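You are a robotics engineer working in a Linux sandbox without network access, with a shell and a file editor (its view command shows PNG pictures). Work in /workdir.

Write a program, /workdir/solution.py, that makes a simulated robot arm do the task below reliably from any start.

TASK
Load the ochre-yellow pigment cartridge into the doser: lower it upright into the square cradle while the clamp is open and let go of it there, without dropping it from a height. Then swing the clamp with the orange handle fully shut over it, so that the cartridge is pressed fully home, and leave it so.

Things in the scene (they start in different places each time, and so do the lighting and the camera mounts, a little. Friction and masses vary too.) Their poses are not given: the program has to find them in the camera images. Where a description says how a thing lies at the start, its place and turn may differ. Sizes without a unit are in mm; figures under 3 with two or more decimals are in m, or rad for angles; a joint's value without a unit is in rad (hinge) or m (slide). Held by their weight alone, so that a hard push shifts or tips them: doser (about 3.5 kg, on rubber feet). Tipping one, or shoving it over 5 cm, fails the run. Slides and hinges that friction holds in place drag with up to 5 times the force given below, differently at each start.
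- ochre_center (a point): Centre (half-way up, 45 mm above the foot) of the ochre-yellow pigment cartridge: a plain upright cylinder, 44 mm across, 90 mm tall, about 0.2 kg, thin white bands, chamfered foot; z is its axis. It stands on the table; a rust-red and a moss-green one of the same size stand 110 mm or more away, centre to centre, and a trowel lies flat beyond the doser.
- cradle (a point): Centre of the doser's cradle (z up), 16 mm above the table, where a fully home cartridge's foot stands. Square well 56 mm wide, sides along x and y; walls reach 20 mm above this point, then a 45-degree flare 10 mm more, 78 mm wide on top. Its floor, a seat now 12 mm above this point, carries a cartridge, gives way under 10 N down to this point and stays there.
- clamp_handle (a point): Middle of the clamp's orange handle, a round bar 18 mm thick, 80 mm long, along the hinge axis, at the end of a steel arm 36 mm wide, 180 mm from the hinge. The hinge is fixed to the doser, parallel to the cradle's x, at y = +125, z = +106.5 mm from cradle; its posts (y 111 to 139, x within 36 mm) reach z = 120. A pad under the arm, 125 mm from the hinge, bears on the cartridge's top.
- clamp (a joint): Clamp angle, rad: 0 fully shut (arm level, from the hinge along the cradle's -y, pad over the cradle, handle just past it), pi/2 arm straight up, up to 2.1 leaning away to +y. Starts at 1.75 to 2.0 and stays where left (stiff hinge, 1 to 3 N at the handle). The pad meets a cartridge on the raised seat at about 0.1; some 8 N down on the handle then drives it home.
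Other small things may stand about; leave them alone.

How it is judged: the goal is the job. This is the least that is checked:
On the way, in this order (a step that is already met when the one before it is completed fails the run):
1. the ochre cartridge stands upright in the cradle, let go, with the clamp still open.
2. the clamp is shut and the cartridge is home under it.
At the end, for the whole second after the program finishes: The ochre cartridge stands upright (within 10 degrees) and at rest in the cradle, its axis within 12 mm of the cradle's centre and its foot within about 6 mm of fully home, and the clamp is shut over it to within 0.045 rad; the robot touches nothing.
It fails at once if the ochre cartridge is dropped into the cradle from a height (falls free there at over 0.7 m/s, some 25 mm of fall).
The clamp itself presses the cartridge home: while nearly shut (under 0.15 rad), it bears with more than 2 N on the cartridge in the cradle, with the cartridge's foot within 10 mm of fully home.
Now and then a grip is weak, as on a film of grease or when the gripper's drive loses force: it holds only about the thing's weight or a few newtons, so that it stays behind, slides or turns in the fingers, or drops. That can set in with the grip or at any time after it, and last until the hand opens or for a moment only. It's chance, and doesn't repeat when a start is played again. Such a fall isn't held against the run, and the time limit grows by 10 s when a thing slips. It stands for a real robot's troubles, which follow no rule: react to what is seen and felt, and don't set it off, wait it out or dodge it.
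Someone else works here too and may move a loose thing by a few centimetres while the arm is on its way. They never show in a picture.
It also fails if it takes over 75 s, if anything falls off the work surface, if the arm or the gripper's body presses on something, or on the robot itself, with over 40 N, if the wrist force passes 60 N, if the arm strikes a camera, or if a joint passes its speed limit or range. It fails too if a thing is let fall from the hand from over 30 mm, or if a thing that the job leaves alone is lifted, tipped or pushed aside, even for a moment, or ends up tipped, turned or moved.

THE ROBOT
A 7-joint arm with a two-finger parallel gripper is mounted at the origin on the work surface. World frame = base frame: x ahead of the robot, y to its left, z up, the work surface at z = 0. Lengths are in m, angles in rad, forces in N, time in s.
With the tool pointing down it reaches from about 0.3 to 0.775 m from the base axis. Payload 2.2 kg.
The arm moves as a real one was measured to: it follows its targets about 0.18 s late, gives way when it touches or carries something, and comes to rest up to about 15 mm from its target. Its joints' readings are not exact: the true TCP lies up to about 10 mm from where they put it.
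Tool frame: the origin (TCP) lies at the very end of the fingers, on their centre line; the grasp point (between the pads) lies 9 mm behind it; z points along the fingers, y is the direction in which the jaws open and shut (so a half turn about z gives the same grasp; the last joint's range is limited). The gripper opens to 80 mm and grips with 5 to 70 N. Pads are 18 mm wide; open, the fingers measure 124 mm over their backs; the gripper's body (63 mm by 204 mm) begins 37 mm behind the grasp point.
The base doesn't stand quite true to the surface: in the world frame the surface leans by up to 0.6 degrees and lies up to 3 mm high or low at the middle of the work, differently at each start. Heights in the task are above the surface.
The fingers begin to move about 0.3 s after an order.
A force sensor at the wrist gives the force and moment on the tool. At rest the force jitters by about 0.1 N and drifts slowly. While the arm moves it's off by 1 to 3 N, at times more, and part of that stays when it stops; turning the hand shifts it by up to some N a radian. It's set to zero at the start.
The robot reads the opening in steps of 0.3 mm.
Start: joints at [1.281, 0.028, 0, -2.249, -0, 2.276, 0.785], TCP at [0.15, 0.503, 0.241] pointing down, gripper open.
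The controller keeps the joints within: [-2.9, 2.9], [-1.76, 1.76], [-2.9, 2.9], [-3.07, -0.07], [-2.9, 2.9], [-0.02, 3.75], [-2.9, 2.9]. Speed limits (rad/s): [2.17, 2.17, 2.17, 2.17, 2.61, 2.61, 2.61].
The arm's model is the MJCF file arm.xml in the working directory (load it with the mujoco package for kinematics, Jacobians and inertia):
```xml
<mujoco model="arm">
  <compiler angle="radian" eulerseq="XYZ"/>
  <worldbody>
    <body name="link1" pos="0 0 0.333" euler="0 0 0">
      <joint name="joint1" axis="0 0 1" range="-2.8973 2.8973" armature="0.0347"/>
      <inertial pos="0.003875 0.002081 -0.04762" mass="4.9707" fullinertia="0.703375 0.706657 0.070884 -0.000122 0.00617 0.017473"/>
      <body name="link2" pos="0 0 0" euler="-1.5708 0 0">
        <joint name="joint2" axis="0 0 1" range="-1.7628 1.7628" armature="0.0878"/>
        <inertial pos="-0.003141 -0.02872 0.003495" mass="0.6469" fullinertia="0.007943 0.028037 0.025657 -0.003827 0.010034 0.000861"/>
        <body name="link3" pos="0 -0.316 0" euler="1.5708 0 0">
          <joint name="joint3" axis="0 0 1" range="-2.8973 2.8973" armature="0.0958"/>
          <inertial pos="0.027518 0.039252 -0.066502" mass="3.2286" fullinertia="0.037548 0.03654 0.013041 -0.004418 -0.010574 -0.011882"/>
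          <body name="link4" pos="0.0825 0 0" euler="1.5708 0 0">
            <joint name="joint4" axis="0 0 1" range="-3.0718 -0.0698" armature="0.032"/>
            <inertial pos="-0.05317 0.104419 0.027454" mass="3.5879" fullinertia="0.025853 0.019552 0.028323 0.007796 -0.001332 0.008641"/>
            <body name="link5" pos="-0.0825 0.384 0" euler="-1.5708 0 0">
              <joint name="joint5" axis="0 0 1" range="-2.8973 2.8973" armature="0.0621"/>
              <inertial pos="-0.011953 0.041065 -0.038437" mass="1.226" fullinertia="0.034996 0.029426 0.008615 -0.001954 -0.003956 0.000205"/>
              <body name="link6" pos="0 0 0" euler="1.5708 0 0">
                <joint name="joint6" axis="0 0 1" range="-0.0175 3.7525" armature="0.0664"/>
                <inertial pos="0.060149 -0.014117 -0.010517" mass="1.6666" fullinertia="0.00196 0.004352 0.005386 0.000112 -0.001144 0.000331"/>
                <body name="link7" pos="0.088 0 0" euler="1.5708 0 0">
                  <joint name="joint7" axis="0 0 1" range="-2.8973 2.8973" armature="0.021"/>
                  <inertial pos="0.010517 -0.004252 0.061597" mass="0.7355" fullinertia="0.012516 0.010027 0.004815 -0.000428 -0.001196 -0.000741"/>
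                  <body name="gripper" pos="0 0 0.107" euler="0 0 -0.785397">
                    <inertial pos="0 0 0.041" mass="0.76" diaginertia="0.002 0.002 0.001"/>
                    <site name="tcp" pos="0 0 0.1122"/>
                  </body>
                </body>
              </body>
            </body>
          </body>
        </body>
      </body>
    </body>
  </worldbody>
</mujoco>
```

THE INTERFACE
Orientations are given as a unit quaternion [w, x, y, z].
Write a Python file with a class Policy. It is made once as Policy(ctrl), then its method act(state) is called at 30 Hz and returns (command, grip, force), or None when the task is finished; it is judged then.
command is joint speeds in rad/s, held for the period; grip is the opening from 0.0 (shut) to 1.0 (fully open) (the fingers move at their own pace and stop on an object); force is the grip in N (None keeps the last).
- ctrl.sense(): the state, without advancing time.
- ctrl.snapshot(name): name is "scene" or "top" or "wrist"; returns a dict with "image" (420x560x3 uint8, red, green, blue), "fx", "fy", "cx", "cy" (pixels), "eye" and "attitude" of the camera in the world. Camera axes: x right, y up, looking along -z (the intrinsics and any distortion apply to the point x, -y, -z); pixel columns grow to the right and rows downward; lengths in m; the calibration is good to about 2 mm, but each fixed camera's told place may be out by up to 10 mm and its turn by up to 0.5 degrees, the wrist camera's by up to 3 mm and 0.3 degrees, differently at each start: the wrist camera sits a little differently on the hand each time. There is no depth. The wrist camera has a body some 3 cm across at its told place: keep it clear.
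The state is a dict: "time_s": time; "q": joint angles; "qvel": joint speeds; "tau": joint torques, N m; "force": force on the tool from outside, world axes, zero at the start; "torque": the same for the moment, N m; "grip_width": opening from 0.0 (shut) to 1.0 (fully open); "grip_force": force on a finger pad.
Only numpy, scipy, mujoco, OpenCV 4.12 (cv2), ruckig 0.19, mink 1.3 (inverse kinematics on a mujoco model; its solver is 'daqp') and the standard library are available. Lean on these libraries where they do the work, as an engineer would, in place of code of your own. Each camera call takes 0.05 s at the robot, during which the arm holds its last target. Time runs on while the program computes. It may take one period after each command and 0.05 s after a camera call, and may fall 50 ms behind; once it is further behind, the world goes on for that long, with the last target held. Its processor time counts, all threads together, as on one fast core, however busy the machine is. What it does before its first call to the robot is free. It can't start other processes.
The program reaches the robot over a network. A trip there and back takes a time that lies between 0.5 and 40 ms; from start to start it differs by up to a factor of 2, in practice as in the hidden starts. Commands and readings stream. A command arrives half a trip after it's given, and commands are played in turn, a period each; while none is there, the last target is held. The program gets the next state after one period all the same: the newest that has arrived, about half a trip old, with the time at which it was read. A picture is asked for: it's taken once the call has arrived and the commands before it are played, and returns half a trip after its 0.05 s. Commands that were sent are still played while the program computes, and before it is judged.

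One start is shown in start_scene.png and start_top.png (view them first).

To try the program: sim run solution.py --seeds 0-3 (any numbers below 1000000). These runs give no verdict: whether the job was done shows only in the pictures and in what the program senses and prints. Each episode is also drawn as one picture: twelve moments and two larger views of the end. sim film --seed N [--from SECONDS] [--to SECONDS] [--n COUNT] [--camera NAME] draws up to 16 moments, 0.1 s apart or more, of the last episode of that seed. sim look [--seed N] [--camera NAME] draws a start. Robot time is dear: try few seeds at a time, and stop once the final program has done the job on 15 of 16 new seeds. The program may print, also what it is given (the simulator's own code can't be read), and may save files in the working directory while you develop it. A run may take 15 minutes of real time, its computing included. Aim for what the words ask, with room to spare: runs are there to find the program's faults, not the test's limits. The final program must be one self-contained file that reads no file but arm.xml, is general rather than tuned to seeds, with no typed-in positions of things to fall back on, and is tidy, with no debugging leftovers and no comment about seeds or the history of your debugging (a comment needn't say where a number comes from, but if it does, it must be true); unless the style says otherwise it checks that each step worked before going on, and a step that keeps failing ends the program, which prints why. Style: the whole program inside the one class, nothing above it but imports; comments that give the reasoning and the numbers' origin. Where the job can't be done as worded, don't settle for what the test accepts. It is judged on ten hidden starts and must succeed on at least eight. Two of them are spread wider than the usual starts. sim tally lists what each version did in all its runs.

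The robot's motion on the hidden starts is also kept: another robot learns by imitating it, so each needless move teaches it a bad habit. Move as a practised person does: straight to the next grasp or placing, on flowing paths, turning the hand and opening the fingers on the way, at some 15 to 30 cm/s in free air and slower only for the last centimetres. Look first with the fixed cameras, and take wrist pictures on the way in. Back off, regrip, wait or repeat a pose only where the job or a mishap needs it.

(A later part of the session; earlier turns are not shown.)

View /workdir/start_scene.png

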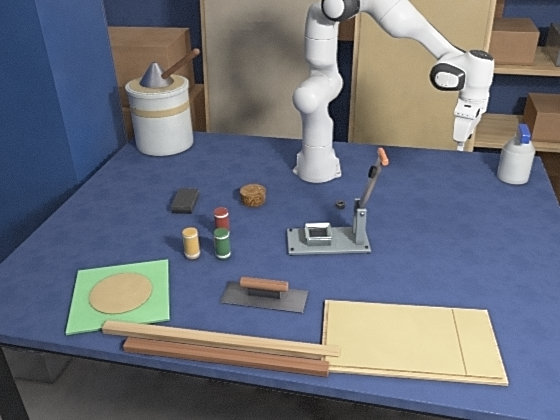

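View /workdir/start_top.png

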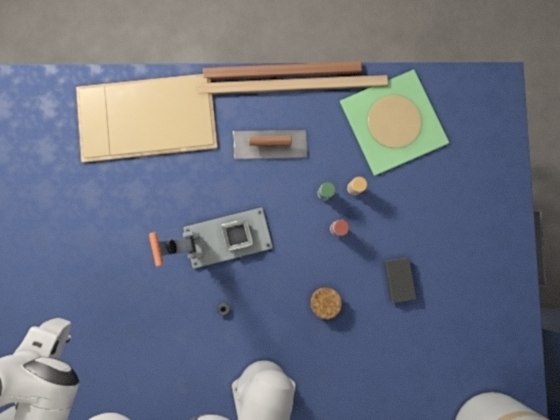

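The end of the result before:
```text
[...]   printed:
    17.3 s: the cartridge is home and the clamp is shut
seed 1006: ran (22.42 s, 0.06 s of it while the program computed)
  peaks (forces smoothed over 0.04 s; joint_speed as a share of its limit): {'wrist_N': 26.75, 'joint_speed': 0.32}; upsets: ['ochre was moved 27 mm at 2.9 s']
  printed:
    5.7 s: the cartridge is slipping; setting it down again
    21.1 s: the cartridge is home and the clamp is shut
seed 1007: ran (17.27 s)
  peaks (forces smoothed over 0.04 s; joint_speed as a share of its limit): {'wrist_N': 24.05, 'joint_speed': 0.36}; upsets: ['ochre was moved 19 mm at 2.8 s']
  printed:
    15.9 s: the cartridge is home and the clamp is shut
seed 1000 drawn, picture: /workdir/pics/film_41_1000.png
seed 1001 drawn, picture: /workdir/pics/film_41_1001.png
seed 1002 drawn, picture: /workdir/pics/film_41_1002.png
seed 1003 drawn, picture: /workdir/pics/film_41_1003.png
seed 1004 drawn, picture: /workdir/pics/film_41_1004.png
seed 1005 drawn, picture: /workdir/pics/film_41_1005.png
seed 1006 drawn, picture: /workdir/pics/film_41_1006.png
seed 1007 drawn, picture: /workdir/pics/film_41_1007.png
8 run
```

```bash
cd /workdir && ls pics | grep film_41; sim tally | tail -20; python3 -c "
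import cv2,numpy as np
ims=[cv2.imread(f'pics/film_41_{s}.png') for s in range(1000,1008)]
print(ims[0].shape)
c=[cv2.resize(i[int(i.shape[0]*.6):],None,fx=.8,fy=.8,interpolation=cv2.INTER_AREA) for i in ims]
cv2.imwrite('pics/m1.png',np.vstack([np.hstack(c[i:i+2]) for i in range(0,8,2)]))
"
```

```bash
cd /workdir && cat solution.py
```

```text
film_41_1000.png
film_41_1001.png
film_41_1002.png
film_41_1003.png
film_41_1004.png
film_41_1005.png
film_41_1006.png
film_41_1007.png
version 1, dev/probe0.py: 6 runs, on seeds 0-5; peak wrist force 0 N, highest fall 0 mm, largest shift of a thing to be left alone 0 mm
version 2, dev/probe1.py: 2 runs, on seeds 0-1; peak wrist force 49 N, highest fall 0 mm, largest shift of a thing to be left alone 0 mm
version 3, dev/dbg.py: 1 runs, on seeds 0; peak wrist force 43 N, highest fall 0 mm, largest shift of a thing to be left alone 0 mm
version 4, dev/dbg.py: 4 runs, on seeds 1-4; peak wrist force 0 N, highest fall 0 mm, largest shift of a thing to be left alone 0 mm
version 5, dev/dbg.py: 4 runs, on seeds 1-4; peak wrist force 37 N, highest fall 0 mm, largest shift of a thing to be left alone 0 mm
version 6, dev/dbg.py: 2 runs, on seeds 5-6; peak wrist force 28 N, highest fall 5 mm, largest shift of a thing to be left alone 17 mm
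version 7, dev/dbg.py: 8 runs, on seeds 7-14; peak wrist force 31 N, highest fall 0 mm, largest shift of a thing to be left alone 0 mm
version 8, dev/dbg.py: 4 runs, on seeds 15-18; peak wrist force 26 N, highest fall 6 mm, largest shift of a thing to be left alone 12 mm
version 9, dev/dbg.py: 1 runs, on seeds 19; peak wrist force 24 N, highest fall 0 mm, largest shift of a thing to be left alone 0 mm
version 10, dev/dbg.py: 1 runs, on seeds 20; peak wrist force 28 N, highest fall 0 mm, largest shift of a thing to be left alone 0 mm
version 11, solution.py as it stands: 8 runs, on seeds 1000-1007; peak wrist force 32 N, highest fall 0 mm, largest shift of a thing to be left alone 0 mm
(1125, 1200, 3)
```

```text
import cv2
import mink
import mujoco
import numpy as np
import ruckig
from scipy.interpolate import BSpline
from scipy.optimize import least_squares
from scipy.spatial.transform import Rotation


class Policy:
    """Loads the ochre cartridge into the doser's cradle and shuts the clamp on it.

    The top camera gives rough places, and wrist pictures taken on the way refine them. The wrist
    camera's pose comes from the same joint readings as the TCP's, so close to a thing their
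    error largely cancels. The clamp's handle is pushed with the shut fingertips, not gripped:
    that forgives an imperfect arc. The job is one generator that yields a command per period.

    A hand pose is (x, y, z, yaw, lean): yaw is the heading of the tool's x axis (the camera's
    side), and lean tips the wrist towards that side, about the axis of the jaws.
    A doser pose is (x, y, z, yaw) of the cradle. Lengths are in m, forces in N.
    """

    DT = 1 / 30
    UP = np.array([0.0, 0.0, 1.0])
    # Vertices per ring in the models of round things.
    FACETS = 24

    # Sizes from the task.
    RADIUS, LENGTH = 0.022, 0.090
    CRADLE_Z, SEAT, RIM = 0.016, 0.012, 0.030
    HINGE = np.array([0.0, 0.125, 0.1065])
    LEVER, BAR_RADIUS, BAR_LENGTH = 0.180, 0.009, 0.080
    OPENING, PAD_BACK = 0.080, 0.009
    # The task's reach, widened for camera error and for things that have rolled.
    REACH = (0.27, 0.82)

    # Measured in wrist pictures: the doser's base plate in the cradle's frame, the cartridge's
    # outline as (radius, height above its centre), and the heights of its two white bands.
    PLATE = np.array([[x, y, z] for x in (-0.065, 0.065) for y in (-0.095, 0.155) for z in (-0.014, -0.006)])
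    PROFILE = [(0.018, -0.045), (0.022, -0.041), (0.022, 0.043), (0.020, 0.045)]
    BANDS = [(-0.036, -0.0275), (0.0335, 0.039)]
    # The wrist camera's told place and axes (columns, rows, depth) in the tool's frame.
    CAMERA_EYE = np.array([0.0772, -0.0145, -0.0922])
    CAMERA_AXES = np.array([[-0.0009, -0.9337, -0.358], [1.0, -0.001, 0.0], [-0.0004, -0.358, 0.9337]])
    # Ranges of OpenCV's hue, saturation and value. Pale wood has the ochre's hue, but a saturation
    # of 65 to 82 against its 105. "sheen" takes in the cartridge's paler, grazing edges too.
    COLOURS = {"ochre": ((16, 86, 70), (24, 150, 255)), "sheen": ((14, 55, 35), (26, 170, 255)),
               "orange": ((4, 55, 100), (14, 180, 255)), "red": ((-8, 70, 40), (6, 200, 215)),
               "green": ((45, 38, 40), (92, 200, 175)), "grey": ((0, 0, 0), (180, 45, 255)),
               "table": ((100, 50, 20), (125, 255, 255))}

    # Points on the open fingers, the gripper's body, the camera and the wrist, in the tool's frame.
    HAND = np.array([[x, s * y, z] for x in (-0.01, 0.01) for s in (-1, 1)
                     for y, z in ((0.042, 0), (0.052, 0), (0.062, -0.035))]
                    + [[x, y, z] for x in (-0.032, 0, 0.032) for y in np.linspace(-0.102, 0.102, 9)
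                       for z in (-0.046, -0.08, -0.112)]
                    + [[x, y, z] for x in (0.06, 0.094) for y in (-0.032, 0.003) for z in (-0.075, -0.11)]
                    + [[0.06 * np.cos(a), 0.06 * np.sin(a), z] for a in np.arange(8) * np.pi / 4
                       for z in (-0.15, -0.2, -0.25)])

    # Pads 20 mm below the top leave 17 mm between the gripper's body and the cartridges' tops.
    GRASP_DEPTH = 0.020
    # Twenty times the cartridge's weight, so that it neither slides nor swings.
    GRIP_FORCE = 40.0
    # Free-air speed in m/s, within the 15 to 30 cm/s asked for.
    CRUISE = 0.27
    # Turns of the hand to try, smallest first, when a neighbour is in the open fingers' way.
    DODGES = sorted(0.25 * np.arange(-5, 6), key=abs)
    # Along a path a radian of yaw counts as 0.2 m, and one of lean, which swings the arm, as 0.3 m.
    METRIC = np.array([1, 1, 1, 0.2, 0.3])
    # From free-air logs: the arm's lag, and the target offset that friction takes up in a joint
    # (the third and fifth hardly moved there, and are given like values).
    LAG = 0.22
    STICTION = np.array([0.007, 0.012, 0.007, 0.012, 0.012, 0.018, 0.022])

    def __init__(self, ctrl):
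        self.ctrl = ctrl
        cv2.setNumThreads(1)
        self.model = mujoco.MjModel.from_xml_path("arm.xml")
        self.data = mujoco.MjData(self.model)
        self.ik = mink.Configuration(self.model)
        # The elbow is straight, and singular, at -0.47 rad. It is held short of that, and beyond
        # the reach that this leaves, the hand tilts rather than misses its place.
        self.model.jnt_range[3, 1] = -0.75
        self.reach_task = mink.FrameTask("tcp", "site", position_cost=1.0, orientation_cost=0.08)
        # The spare joint is spent on keeping the elbow upright.
        self.elbow_task = mink.PostureTask(self.model, cost=[0, 0, 0.008, 0, 0, 0, 0])
        self.elbow_task.set_target(np.zeros(7))
        self.limits = [mink.ConfigurationLimit(self.model, min_distance_from_limits=0.06),
                       mink.VelocityLimit(self.model, {f"joint{i}": 1.6 for i in range(1, 8)})]
        self.trim = np.zeros(6)
        self.rates = np.zeros(7)
        self.breakaway = np.zeros(7)
        self.touching = False
        self.grip = 1.0
        self.job = self.do_job()

    def act(self, state):
        self.state = state
        self.data.qpos[:] = state["q"]
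        mujoco.mj_kinematics(self.model, self.data)
        self.tcp = self.data.site_xpos[0].copy()
        self.tool = self.data.site_xmat[0].reshape(3, 3).copy()
        self.width = state["grip_width"] * self.OPENING
        self.force = np.array(state["force"])
        try:
            return next(self.job, None)
        except RuntimeError as why:
            self.report(f"giving up: {why}")
            return None

    def report(self, text):
        print(f"{self.state['time_s']:.1f} s: {text}")

    # ------------------------------------------------------------------ the job

    def do_job(self):
        self.ik.update(self.state["q"])
        self.pose = np.r_[self.tcp, np.arctan2(self.tool[1, 0], self.tool[0, 0]), 0]
        self.lagged = self.pose.copy()
        self.survey()
        for _ in range(6):
            seen_seated = self.seated()
            loaded = seen_seated or ((yield from self.pick()) and (yield from self.place()))
            if loaded and (yield from self.swing(check_load=not seen_seated)):
                break
            yield from self.take_stock()
        else:
            raise RuntimeError("the cartridge wouldn't go into the cradle")
        for _ in range(3):
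            if (yield from self.press()):
                self.report("the cartridge is home and the clamp is shut")
                return
            self.report("the clamp isn't shut yet")
            yield from self.swing(check_load=False)
        raise RuntimeError("the clamp wouldn't shut")

    def pick(self):
        """Goes to the cartridge and grips it; returns whether it is between the fingers."""
        goal = self.plan_grasp()
        # The last stretch is straight down; from close by it starts at the hand's own height.
        above = self.raised(goal, np.clip(np.linalg.norm((goal - self.pose)[:3]), 0.07, 0.15))
        corners = self.past_clamp(goal) + [above]
        if goal[4]:
            # A large turn is made high up and allowed to settle.
            yield from self.go(corners)
            corners = []
        # Heights at which to look again: early to steer, late in case it has been moved.
        looks, seen, calm = [0.19, 0.11, 0.07], False, self.force
        for left in self.glide(corners + [self.raised(goal, 0.03), goal]):
            yield self.command()
            miss = self.tcp - (goal + self.shift)[:3]
            ahead, aside = miss[2], np.linalg.norm(miss[:2])
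            if looks and ahead < looks[0] and aside < 0.1:
                looks = [distance for distance in looks if distance < ahead]
                shot = self.picture("wrist")
                if self.look_at_cartridge(shot):
                    seen = True
                    if looks:
                        self.look_at_others(shot)
                    self.shift = self.plan_grasp(like=goal) - goal
                    # Hemmed in even so, the fingers give up 8 mm a side of their 18 mm to spare.
                    self.grip = 1.0 if self.clearance(goal + self.shift) > 0.005 else 0.8
                elif not looks and not seen:
                    self.report("the cartridge is no longer where it was")
                    return False
            # The fingers come down beside the cartridge only once they are lined up with it.
            askew = abs(goal[3] + self.shift[3] - self.lagged[3])
            waiting = left < 0.06 and ahead > 0.03 and (aside > 0.01 or askew > 0.15)
            self.pace = 0 if waiting else self.easing(left - 0.025, 0.06)
            if ahead > 0.045:
                calm = self.force
            elif np.linalg.norm(self.force - calm) > 8:
                self.report("the fingers met something on the way down")
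                return False
            # The fingers need 0.65 s to reach the cartridge, by when the arm has arrived.
            if left < 0.015 and not waiting:
                self.grip = 0.0
        if not (yield from self.hold(1.0, self.firm)) and self.holding():
            self.report("the grip is weak; gripping afresh")
            yield from self.let_go()
            self.grip = 0.0
            yield from self.hold(1.2, self.firm)
        if not self.holding():
            self.report("the grip missed the cartridge")
            return False
        # The jaws centre the cartridge between them.
        self.held = ((self.centre - self.tcp) @ self.tool * [1, 0, 1], self.axis @ self.tool * [1, 0, 1])
        return True

    def place(self):
        """Carries the cartridge to the cradle, lowers it until the seat is felt and lets go."""
        goal = self.plan_placing(self.ik.q, self.pose, self.held)
        if goal is None:
            raise RuntimeError("the cradle can't be reached with this grip")
        # The foot goes straight up to the other cartridges' tops, for they may stand close by,
        # and crosses over some 35 mm above them.
        start = self.pose.copy()
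        lift = 0.18 - self.centre[2]
        corners = [self.raised(start, lift - 0.085), self.raised(start, lift), self.raised(goal, 0.1)]
        # Sideways distances to go at which to look: the cradle shows whole, then it is closest.
        looks, lifted = [0.08, 0.015], False
        gripped, weak_for = self.held[0], 0
        for _ in range(3):
            calm = self.force
            # The path ends 10 mm too low, so that touch ends it and not the camera's idea of height.
            for left in self.glide(corners + [self.raised(goal, 0.03), self.raised(goal, -0.01)]):
                yield self.command()
                if not self.holding():
                    self.report("the cartridge slipped from the fingers")
                    return False
                miss = self.tcp - (goal + self.shift)[:3]
                aside = np.linalg.norm(miss[:2])
                if not lifted and self.tcp[2] > start[2] + 0.025:
                    lifted = True
                    self.look_in_hand(self.picture("wrist"))
                    self.shift = self.aim_at_seat(goal) - goal
                elif lifted and looks and aside < looks[0]:
                    looks = [distance for distance in looks if distance < aside]
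                    shot = self.picture("wrist")
                    self.look_at_doser(shot)
                    self.look_in_hand(shot)
                    self.shift = self.aim_at_seat(goal) - goal
                # A grip that gives way over the pick-up place is renewed there; further on,
                # the cradle is the nearest safe place to set the cartridge down.
                weak_for = 0 if self.firm() else weak_for + self.DT
                failing = weak_for > 0.2 or np.linalg.norm(self.held[0] - gripped) > 0.01
                if failing and np.linalg.norm((self.tcp - start[:3])[:2]) < 0.04 < aside:
                    self.report("the cartridge is slipping; setting it down again")
                    yield from self.set_down(start)
                    return False
                # The flare takes a foot that is 17 mm off: stay above the rim until well within that.
                waiting = left < 0.05 and miss[2] > self.RIM - self.SEAT and aside > 0.01
                self.pace = 0 if waiting else self.easing(left - 0.04, 0.045)
                # 3.5 N takes the cartridge's 2 N of weight and stays far below the seat's 10 N.
                if left > 0.055 or miss[2] > 0.04:
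                    calm = self.force
                elif self.force[2] - calm[2] > 3.5:
                    break
            else:
                yield from self.hold(0.4, lambda: self.force[2] - calm[2] > 3.5)
            self.stay_here()
            if self.tcp[2] - self.aim_at_seat(goal)[2] < 0.006:
                break
            # Stopped early: either on the rim, or the cartridge has slid down in the fingers.
            shot = self.picture("wrist")
            self.look_at_doser(shot)
            self.look_in_hand(shot)
            goal = self.aim_at_seat(goal)
            miss = self.tcp - goal[:3]
            if np.linalg.norm(miss[:2]) < 0.005 and miss[2] < 0.012:
                break
            self.report("the foot met the cradle's rim")
            corners, looks = [self.raised(self.pose, 0.025)], []
        else:
            raise RuntimeError("the cartridge keeps catching on the cradle's rim")
        yield from self.let_go()
        # A hand that leans must first be set straight, which taking stock does.
        return abs(goal[4]) < 0.3

    def set_down(self, pose):
        """Takes the cartridge back to where it was gripped, stopping early if its foot lands first."""
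        self.stay_here()
        yield from self.hold(self.LAG)
        self.stay_here()
        calm = self.force
        for _ in self.glide([np.r_[pose[:2], self.pose[2], pose[3:]], self.raised(pose, 0.02), pose]):
            self.pace = 0.08
            yield self.command()
            if self.force[2] - calm[2] > 6:
                self.stay_here()
                break
        else:
            yield from self.hold(self.LAG)
        yield from self.let_go()

    def let_go(self):
        self.grip, self.touching = 1.0, True
        if not (yield from self.hold(1.5, lambda: self.width > 2 * self.RADIUS + 0.01)):
            raise RuntimeError("the fingers don't open")
        self.touching = False

    def swing(self, check_load):
        """Goes over the handle and pushes it round until the pad meets the cartridge.

        With check_load it looks on the way up whether the cartridge stands in the cradle, and returns
        False if it doesn't.
        """
        at = lambda point: np.r_[self.on_doser(point), self.hand_yaw(), 0]
< truncated lines 291-658 >
...         if support > 0.5:
                self.doser = pose
                return

    def find_handle(self, shot, angles):
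        """The clamp's angle, sought among `angles`, or None if the handle isn't seen."""
        orange = self.colour(shot, "orange")
        bar = np.linspace(-0.035, 0.035, 15)[:, None] * [1, 0, 0]
        spots = self.on_doser(np.array([self.handle_at(a) for a in angles])[:, None] + bar)
        cover = self.sample(cv2.blur(orange, (7, 7)), self.project(shot, spots)).mean(1)
        likely = angles[cover >= 0.9 * cover.max()]
        rings = [(self.BAR_RADIUS, end * self.BAR_LENGTH / 2) for end in (-1, 1)]
        body = self.cylinder(np.zeros(3), self.turn(self.doser[3])[:, 0], rings)
        # Besides the angle, a few mm of offset take up the error in the doser's place.
        fit, support = self.fit_outline(shot, lambda p: self.on_doser(self.handle_at(p[0])) + p[1:] + body,
                                        [likely[len(likely) // 2], 0, 0, 0], [0.3, 0.004, 0.004, 0.004],
                                        orange, ~orange, 0.012)
        return fit[0] if support > 0.3 else None

    def blobs(self, shot, name, z):
        """Centres, taken to be at height z, of cartridge-sized patches of a colour within reach."""
        band = int(0.009 * shot["fx"] / max(shot["eye"][2] - z, 0.1)) | 1
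        mask = cv2.morphologyEx(self.colour(shot, name), cv2.MORPH_CLOSE, np.ones((band, band)))
        _, _, stats, pixels = cv2.connectedComponentsWithStats(mask)
        places = []
        for area, pixel in zip(stats[1:, cv2.CC_STAT_AREA], pixels[1:]):
            place = self.at_height(shot, pixel, z)
            area = area * ((place - shot["eye"]) @ shot["axes"][:, 2] / shot["fx"]) ** 2
            # End-on a cartridge covers 15 square cm, and from its broadest side 43.
            if 5e-4 < area < 65e-4 and self.REACH[0] < np.hypot(*place[:2]) < self.REACH[1]:
                places.append(place)
        return places

    def fit_cartridge(self, shot, centre, axis, spread, frame=np.eye(3), name="sheen"):
        """Refines a cartridge's centre and axis, and returns them with the fit's support.

        `spread` is the uncertainty of the guess along and about the axes of `frame`.
        """
        sight = (shot["eye"] - centre) / np.linalg.norm(shot["eye"] - centre)
        rings, parts = self.PROFILE, [slice(None)]
        if sight @ axis > 0.72:
            # Seen steeply, the lower band hides the foot and the colour ends at that band. From close
            # by, the arc of the upper band fixes the tilt and any slide along the axis.
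            rings = [(self.RADIUS, band[1]) for band in self.BANDS] + self.PROFILE[2:]
            if np.linalg.norm(shot["eye"] - centre) < 0.22:
                parts.append(slice(self.FACETS, None))
        body = self.cylinder(np.zeros(3), axis, rings)
        tip = lambda p: cv2.Rodrigues(frame @ p[3:])[0]
        mask = self.colour(shot, name)
        fit, support = self.fit_outline(shot, lambda p: centre + frame @ p[:3] + body @ tip(p).T, np.zeros(6),
                                        spread, mask, ~mask, 0.012, parts)
        return centre + frame @ fit[:3], tip(fit) @ axis, support

    def find_cartridge(self, shot, fallen=True):
        """The ochre cartridge's centre and axis, wherever and (if `fallen`) however it lies; or None."""
        fits, height = [], shot["height_spread"]
        table = self.doser[2] - self.CRADLE_Z
        for place in self.blobs(shot, "ochre", table + 0.055):
            pixel = self.project(shot, place)
            in_cradle = np.linalg.norm(self.in_doser(self.at_height(shot, pixel, table + 0.08))[:2]) < 0.05
            floor = self.doser[2] + self.SEAT if in_cradle else table
            centre = self.at_height(shot, pixel, floor + 0.055) - 0.01 * self.UP
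            tilt = 0.2 if in_cradle else 0.005
            fits.append(self.fit_cartridge(shot, centre, self.UP, [0.02, 0.02, height, tilt, tilt, tilt]))
            if fallen:
                centre = self.at_height(shot, pixel, (self.doser[2] + self.RIM if in_cradle else table) + self.RADIUS)
                spread = [0.02, 0.02, height, 0.005, max(tilt, 0.05), 0.4]
                frames = [self.turn(heading) for heading in np.arange(6) * np.pi / 6]
                fits += [self.fit_cartridge(shot, centre, frame[:, 0], spread, frame) for frame in frames]
        # Cork and wood can match part of the outline, but aren't evenly ochre inside it.
        ochre = self.colour(shot, "ochre")
        core = lambda centre, axis: self.cylinder(centre, axis, [(0.01, along) for along in (-0.01, 0.01, 0.04)])
        fits = [fit for fit in fits if self.sample(ochre, self.project(shot, core(*fit[:2]))[None]).mean() > 0.6 * 255]
        centre, axis, support = max(fits, key=lambda fit: fit[2], default=(None, None, 0))
        if support < 0.55:
            return None
        if abs(axis[2]) > 0.5:
            return centre, axis * np.sign(axis[2])
        return centre, self.towards_top(shot, centre, axis)

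    def towards_top(self, shot, centre, axis):
        """Which way round a fallen cartridge lies: its bands aren't placed alike at the two ends."""
        sight = shot["eye"] - centre
        facing = sight - axis * (sight @ axis)
        facing *= self.RADIUS / np.linalg.norm(facing)
        heights = np.concatenate([np.linspace(*band, 12) for band in self.BANDS])[:, None]
        ochre = self.colour(shot, "sheen")
        on_bands = lambda way: self.sample(ochre, self.project(shot, centre + facing + heights * way)[None]).mean()
        return min(axis, -axis, key=on_bands)

    def nearest_patch(self, shot, name, centre):
        """Where a standing cartridge's patch puts it, since it may be further off than edges are sought."""
        places = [place - 0.01 * self.UP for place in self.blobs(shot, name, centre[2] + 0.01)]
        place = min(places, key=lambda place: np.linalg.norm(place - centre), default=centre)
        return place if np.linalg.norm(place - centre) < 0.09 else centre

    def look_at_cartridge(self, shot):
        """Updates the ochre cartridge's place from a wrist picture; returns whether it was seen."""
        spread = [0.02, 0.02, shot["height_spread"], 0.05, 0.05, 0.2]
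        starts = [self.nearest_patch(shot, "ochre", self.centre)] if self.axis[2] > 0.95 else []
        for start in starts + [self.centre]:
            centre, axis, support = self.fit_cartridge(shot, start, self.axis, spread)
            if support > 0.55:
                self.centre, self.axis = centre, axis
                return True
        return False

    def look_at_others(self, shot):
        """Updates the places of the cartridges near enough to be in the hand's way."""
        for name, place in self.others:
            if np.linalg.norm(place - self.centre) < 0.16:
                if self.axis[2] > 0.95:
                    place[2] = self.centre[2]
                centre, _, support = self.fit_cartridge(shot, self.nearest_patch(shot, name, place), self.UP,
                                                        [0.02, 0.02, 0.002, 0.01, 0.01, 0.01], name=name)
                if support > 0.5:
                    place[:2] = centre[:2]

    def look_in_hand(self, shot):
        """Updates where the cartridge sits in the fingers, which fix only its sideways place and tilt."""
        tool = shot["axes"] @ self.CAMERA_AXES.T
        tcp = shot["eye"] - tool @ self.CAMERA_EYE
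        # The held cartridge is in front of the fingers.
        shot = dict(shot, clear=np.full_like(shot["clear"], 255))
        centre, axis, support = self.fit_cartridge(shot, tcp + tool @ self.held[0], tool @ self.held[1],
                                                   [0.005, 0.003, 0.015, 0.015, 0.15, 0.01], tool)
        if support > 0.5:
            self.held = ((centre - tcp) @ tool, axis @ tool)

    # ------------------------------------------------------------------ pictures

    def picture(self, name):
        shot = dict(self.ctrl.snapshot(name))
        # With y and z flipped the camera's axes run along columns, rows and depth.
        shot["axes"] = Rotation.from_quat(shot["attitude"], scalar_first=True).as_matrix() * [1, -1, -1]
        shot["hsv"] = cv2.cvtColor(shot["image"], cv2.COLOR_RGB2HSV)
        # Only the wrist camera is near enough to tell heights from sizes.
        shot["height_spread"] = 0.01 if name == "wrist" else 0.002
        shot["clear"] = np.full(shot["image"].shape[:2], 255, np.uint8)
        if name == "wrist":
            on_hand = dict(shot, eye=self.CAMERA_EYE, axes=self.CAMERA_AXES)
            for side in (-1, 1):
                finger = np.array([[x, side * (self.width / 2 + y), z] for x in (-0.012, 0.012)
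                                   for y, z in ((-0.004, 0.003), (0.022, 0.003), (-0.004, -0.02), (0.034, -0.02))])
                cv2.fillConvexPoly(shot["clear"], cv2.convexHull(self.project(on_hand, finger).astype(np.int32)), 0)
        return shot

    def colour(self, shot, name):
        low, high = np.array(self.COLOURS[name])
        # Hue goes round in 180 steps, and red lies across the join.
        wrapped = cv2.inRange(shot["hsv"], low + [180, 0, 0], high + [180, 0, 0]) if low[0] < 0 else 0
        return cv2.inRange(shot["hsv"], low, high) | wrapped

    def fit_outline(self, shot, shape, guess, spread, inside, outside, reach, parts=(slice(None),)):
        """Fits a convex body, shape(params) -> vertices, to its edges in a picture.

        Edges are sought up to `reach` across the predicted outlines of its `parts` (slices of the
        vertices), where the mask `inside` gives way to `outside`. `spread` is the guess's
        uncertainty, which holds whatever the picture can't tell.
        Returns the params and the share of the visible outline that lies on an edge.
        """
        image = shot["image"].astype(np.float32)
        params = guess = np.array(guess, float)
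        scale = shot["fx"] / np.linalg.norm(shape(params).mean(0) - shot["eye"])
        for span in np.maximum(reach * scale * np.array([1, 0.6, 0.3, 0]), 4):
            corners = self.project(shot, shape(params))
            points, normals, ends = map(np.vstack, zip(*(self.stations(corners, part) for part in parts)))
            steps = np.arange(-int(span) - 3, int(span) + 4)
            grid = points[:, None] + steps[:, None] * normals[:, None]
            clear = self.sample(shot["clear"], grid)
            profile = self.sample(image, grid, cv2.INTER_LINEAR)
            contrast = np.abs(profile[:, 2:] - profile[:, :-2]).sum(2) + 1e-3
            valid = (self.sample(inside, grid) & clear)[:, :-6] & (self.sample(outside, grid) & clear)[:, 6:] > 0
            found = np.flatnonzero(valid.any(1))
            if len(found) < 12:
                return guess, 0.0
            best = (contrast[:, 2:-2] * valid)[found].argmax(1)
            peak = contrast[found[:, None], best[:, None] + [1, 2, 3]] ** 2
            offset = steps[best + 3] + (peak[:, 2] - peak[:, 0]) / peak.sum(1)
            edges = points[found] + offset[:, None] * normals[found]
            first, second = ends[found].T

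            def misses(p):
                pixels = self.project(shot, shape(p))
                line, arm = pixels[second] - pixels[first], edges - pixels[first]
                return (line[:, 0] * arm[:, 1] - line[:, 1] * arm[:, 0]) / np.linalg.norm(line, axis=1)

            def residuals(p):
                # The square root of a Cauchy loss, so that stray edges count little. Neighbouring
                # points err alike, so together they weigh as 25 independent ones of 1 pixel.
                miss = misses(p) / (span / 4)
                robust = np.sign(miss) * np.sqrt(np.log1p(miss ** 2)) * span / 4
                return np.r_[robust * np.sqrt(25 / len(found)), (p - guess) / spread]

            # Solving for the change in units of the spread gives the first step a sensible size.
            params = params + spread * least_squares(lambda change: residuals(params + change * spread),
                                                     np.zeros(len(params)), max_nfev=5, ftol=1e-2).x
        return params, np.sum(np.abs(misses(params)) < 2) / max(clear.all(1).sum(), len(found), 30)

    @staticmethod
    def stations(corners, part):
        """Points spaced evenly round a part's outline, with outward normals and their sides' ends."""
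        hull = cv2.convexHull(corners[part].astype(np.float32), returnPoints=False).ravel()
        hull = np.arange(len(corners))[part][np.r_[hull, hull[0]]]
        sides = np.diff(corners[hull], axis=0)
        run = np.r_[0, np.cumsum(np.linalg.norm(sides, axis=1))]
        spots = (np.arange(140) + 0.5) / 140 * run[-1]
        side = np.searchsorted(run, spots) - 1
        along = sides[side] / np.diff(run)[side, None]
        points = corners[hull[side]] + along * (spots - run[side])[:, None]
        return points, along @ [[0, -1], [1, 0]], np.c_[hull[side], hull[side + 1]]

    @staticmethod
    def project(shot, points):
        local = (points - shot["eye"]) @ shot["axes"]
        depth = np.maximum(local[..., 2:], 0.01)
        return local[..., :2] / depth * [shot["fx"], shot["fy"]] + [shot["cx"], shot["cy"]]

    @staticmethod
    def at_height(shot, pixel, z):
        ray = shot["axes"] @ [(pixel[0] - shot["cx"]) / shot["fx"], (pixel[1] - shot["cy"]) / shot["fy"], 1]
        return shot["eye"] + ray * (z - shot["eye"][2]) / ray[2]

    @staticmethod
    def sample(image, pixels, how=cv2.INTER_NEAREST):
        return cv2.remap(image, pixels.astype(np.float32), None, how)

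    # ------------------------------------------------------------------ geometry

    @staticmethod
    def turn(yaw):
        c, s = np.cos(yaw), np.sin(yaw)
        return np.array([[c, -s, 0], [s, c, 0], [0, 0, 1]])

    def attitude(self, pose):
        c, s = np.cos(pose[4]), np.sin(pose[4])
        return self.turn(pose[3]) @ np.array([[c, 0, -s], [0, -1, 0], [-s, 0, -c]])

    @staticmethod
    def raised(pose, height):
        return pose + [0, 0, height, 0, 0]

    def on_doser(self, points, doser=None):
        doser = self.doser if doser is None else doser
        return doser[:3] + np.asarray(points) @ self.turn(doser[3]).T

    def in_doser(self, points):
        return (points - self.doser[:3]) @ self.turn(self.doser[3])

    def handle_at(self, angle):
        """The handle's middle in the doser's frame."""
        return self.HINGE + self.LEVER * np.array([0, -np.cos(angle), np.sin(angle)])

    def cylinder(self, centre, axis, rings):
        """Vertices of a body of revolution; rings are (radius, distance along the axis)."""
        across = np.linalg.svd(axis[None])[2][1:]
        turns = np.linspace(0, 2 * np.pi, self.FACETS, endpoint=False)
        circle = np.c_[np.cos(turns), np.sin(turns)] @ across
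        return np.vstack([centre + along * axis + radius * circle for radius, along in rings])
```

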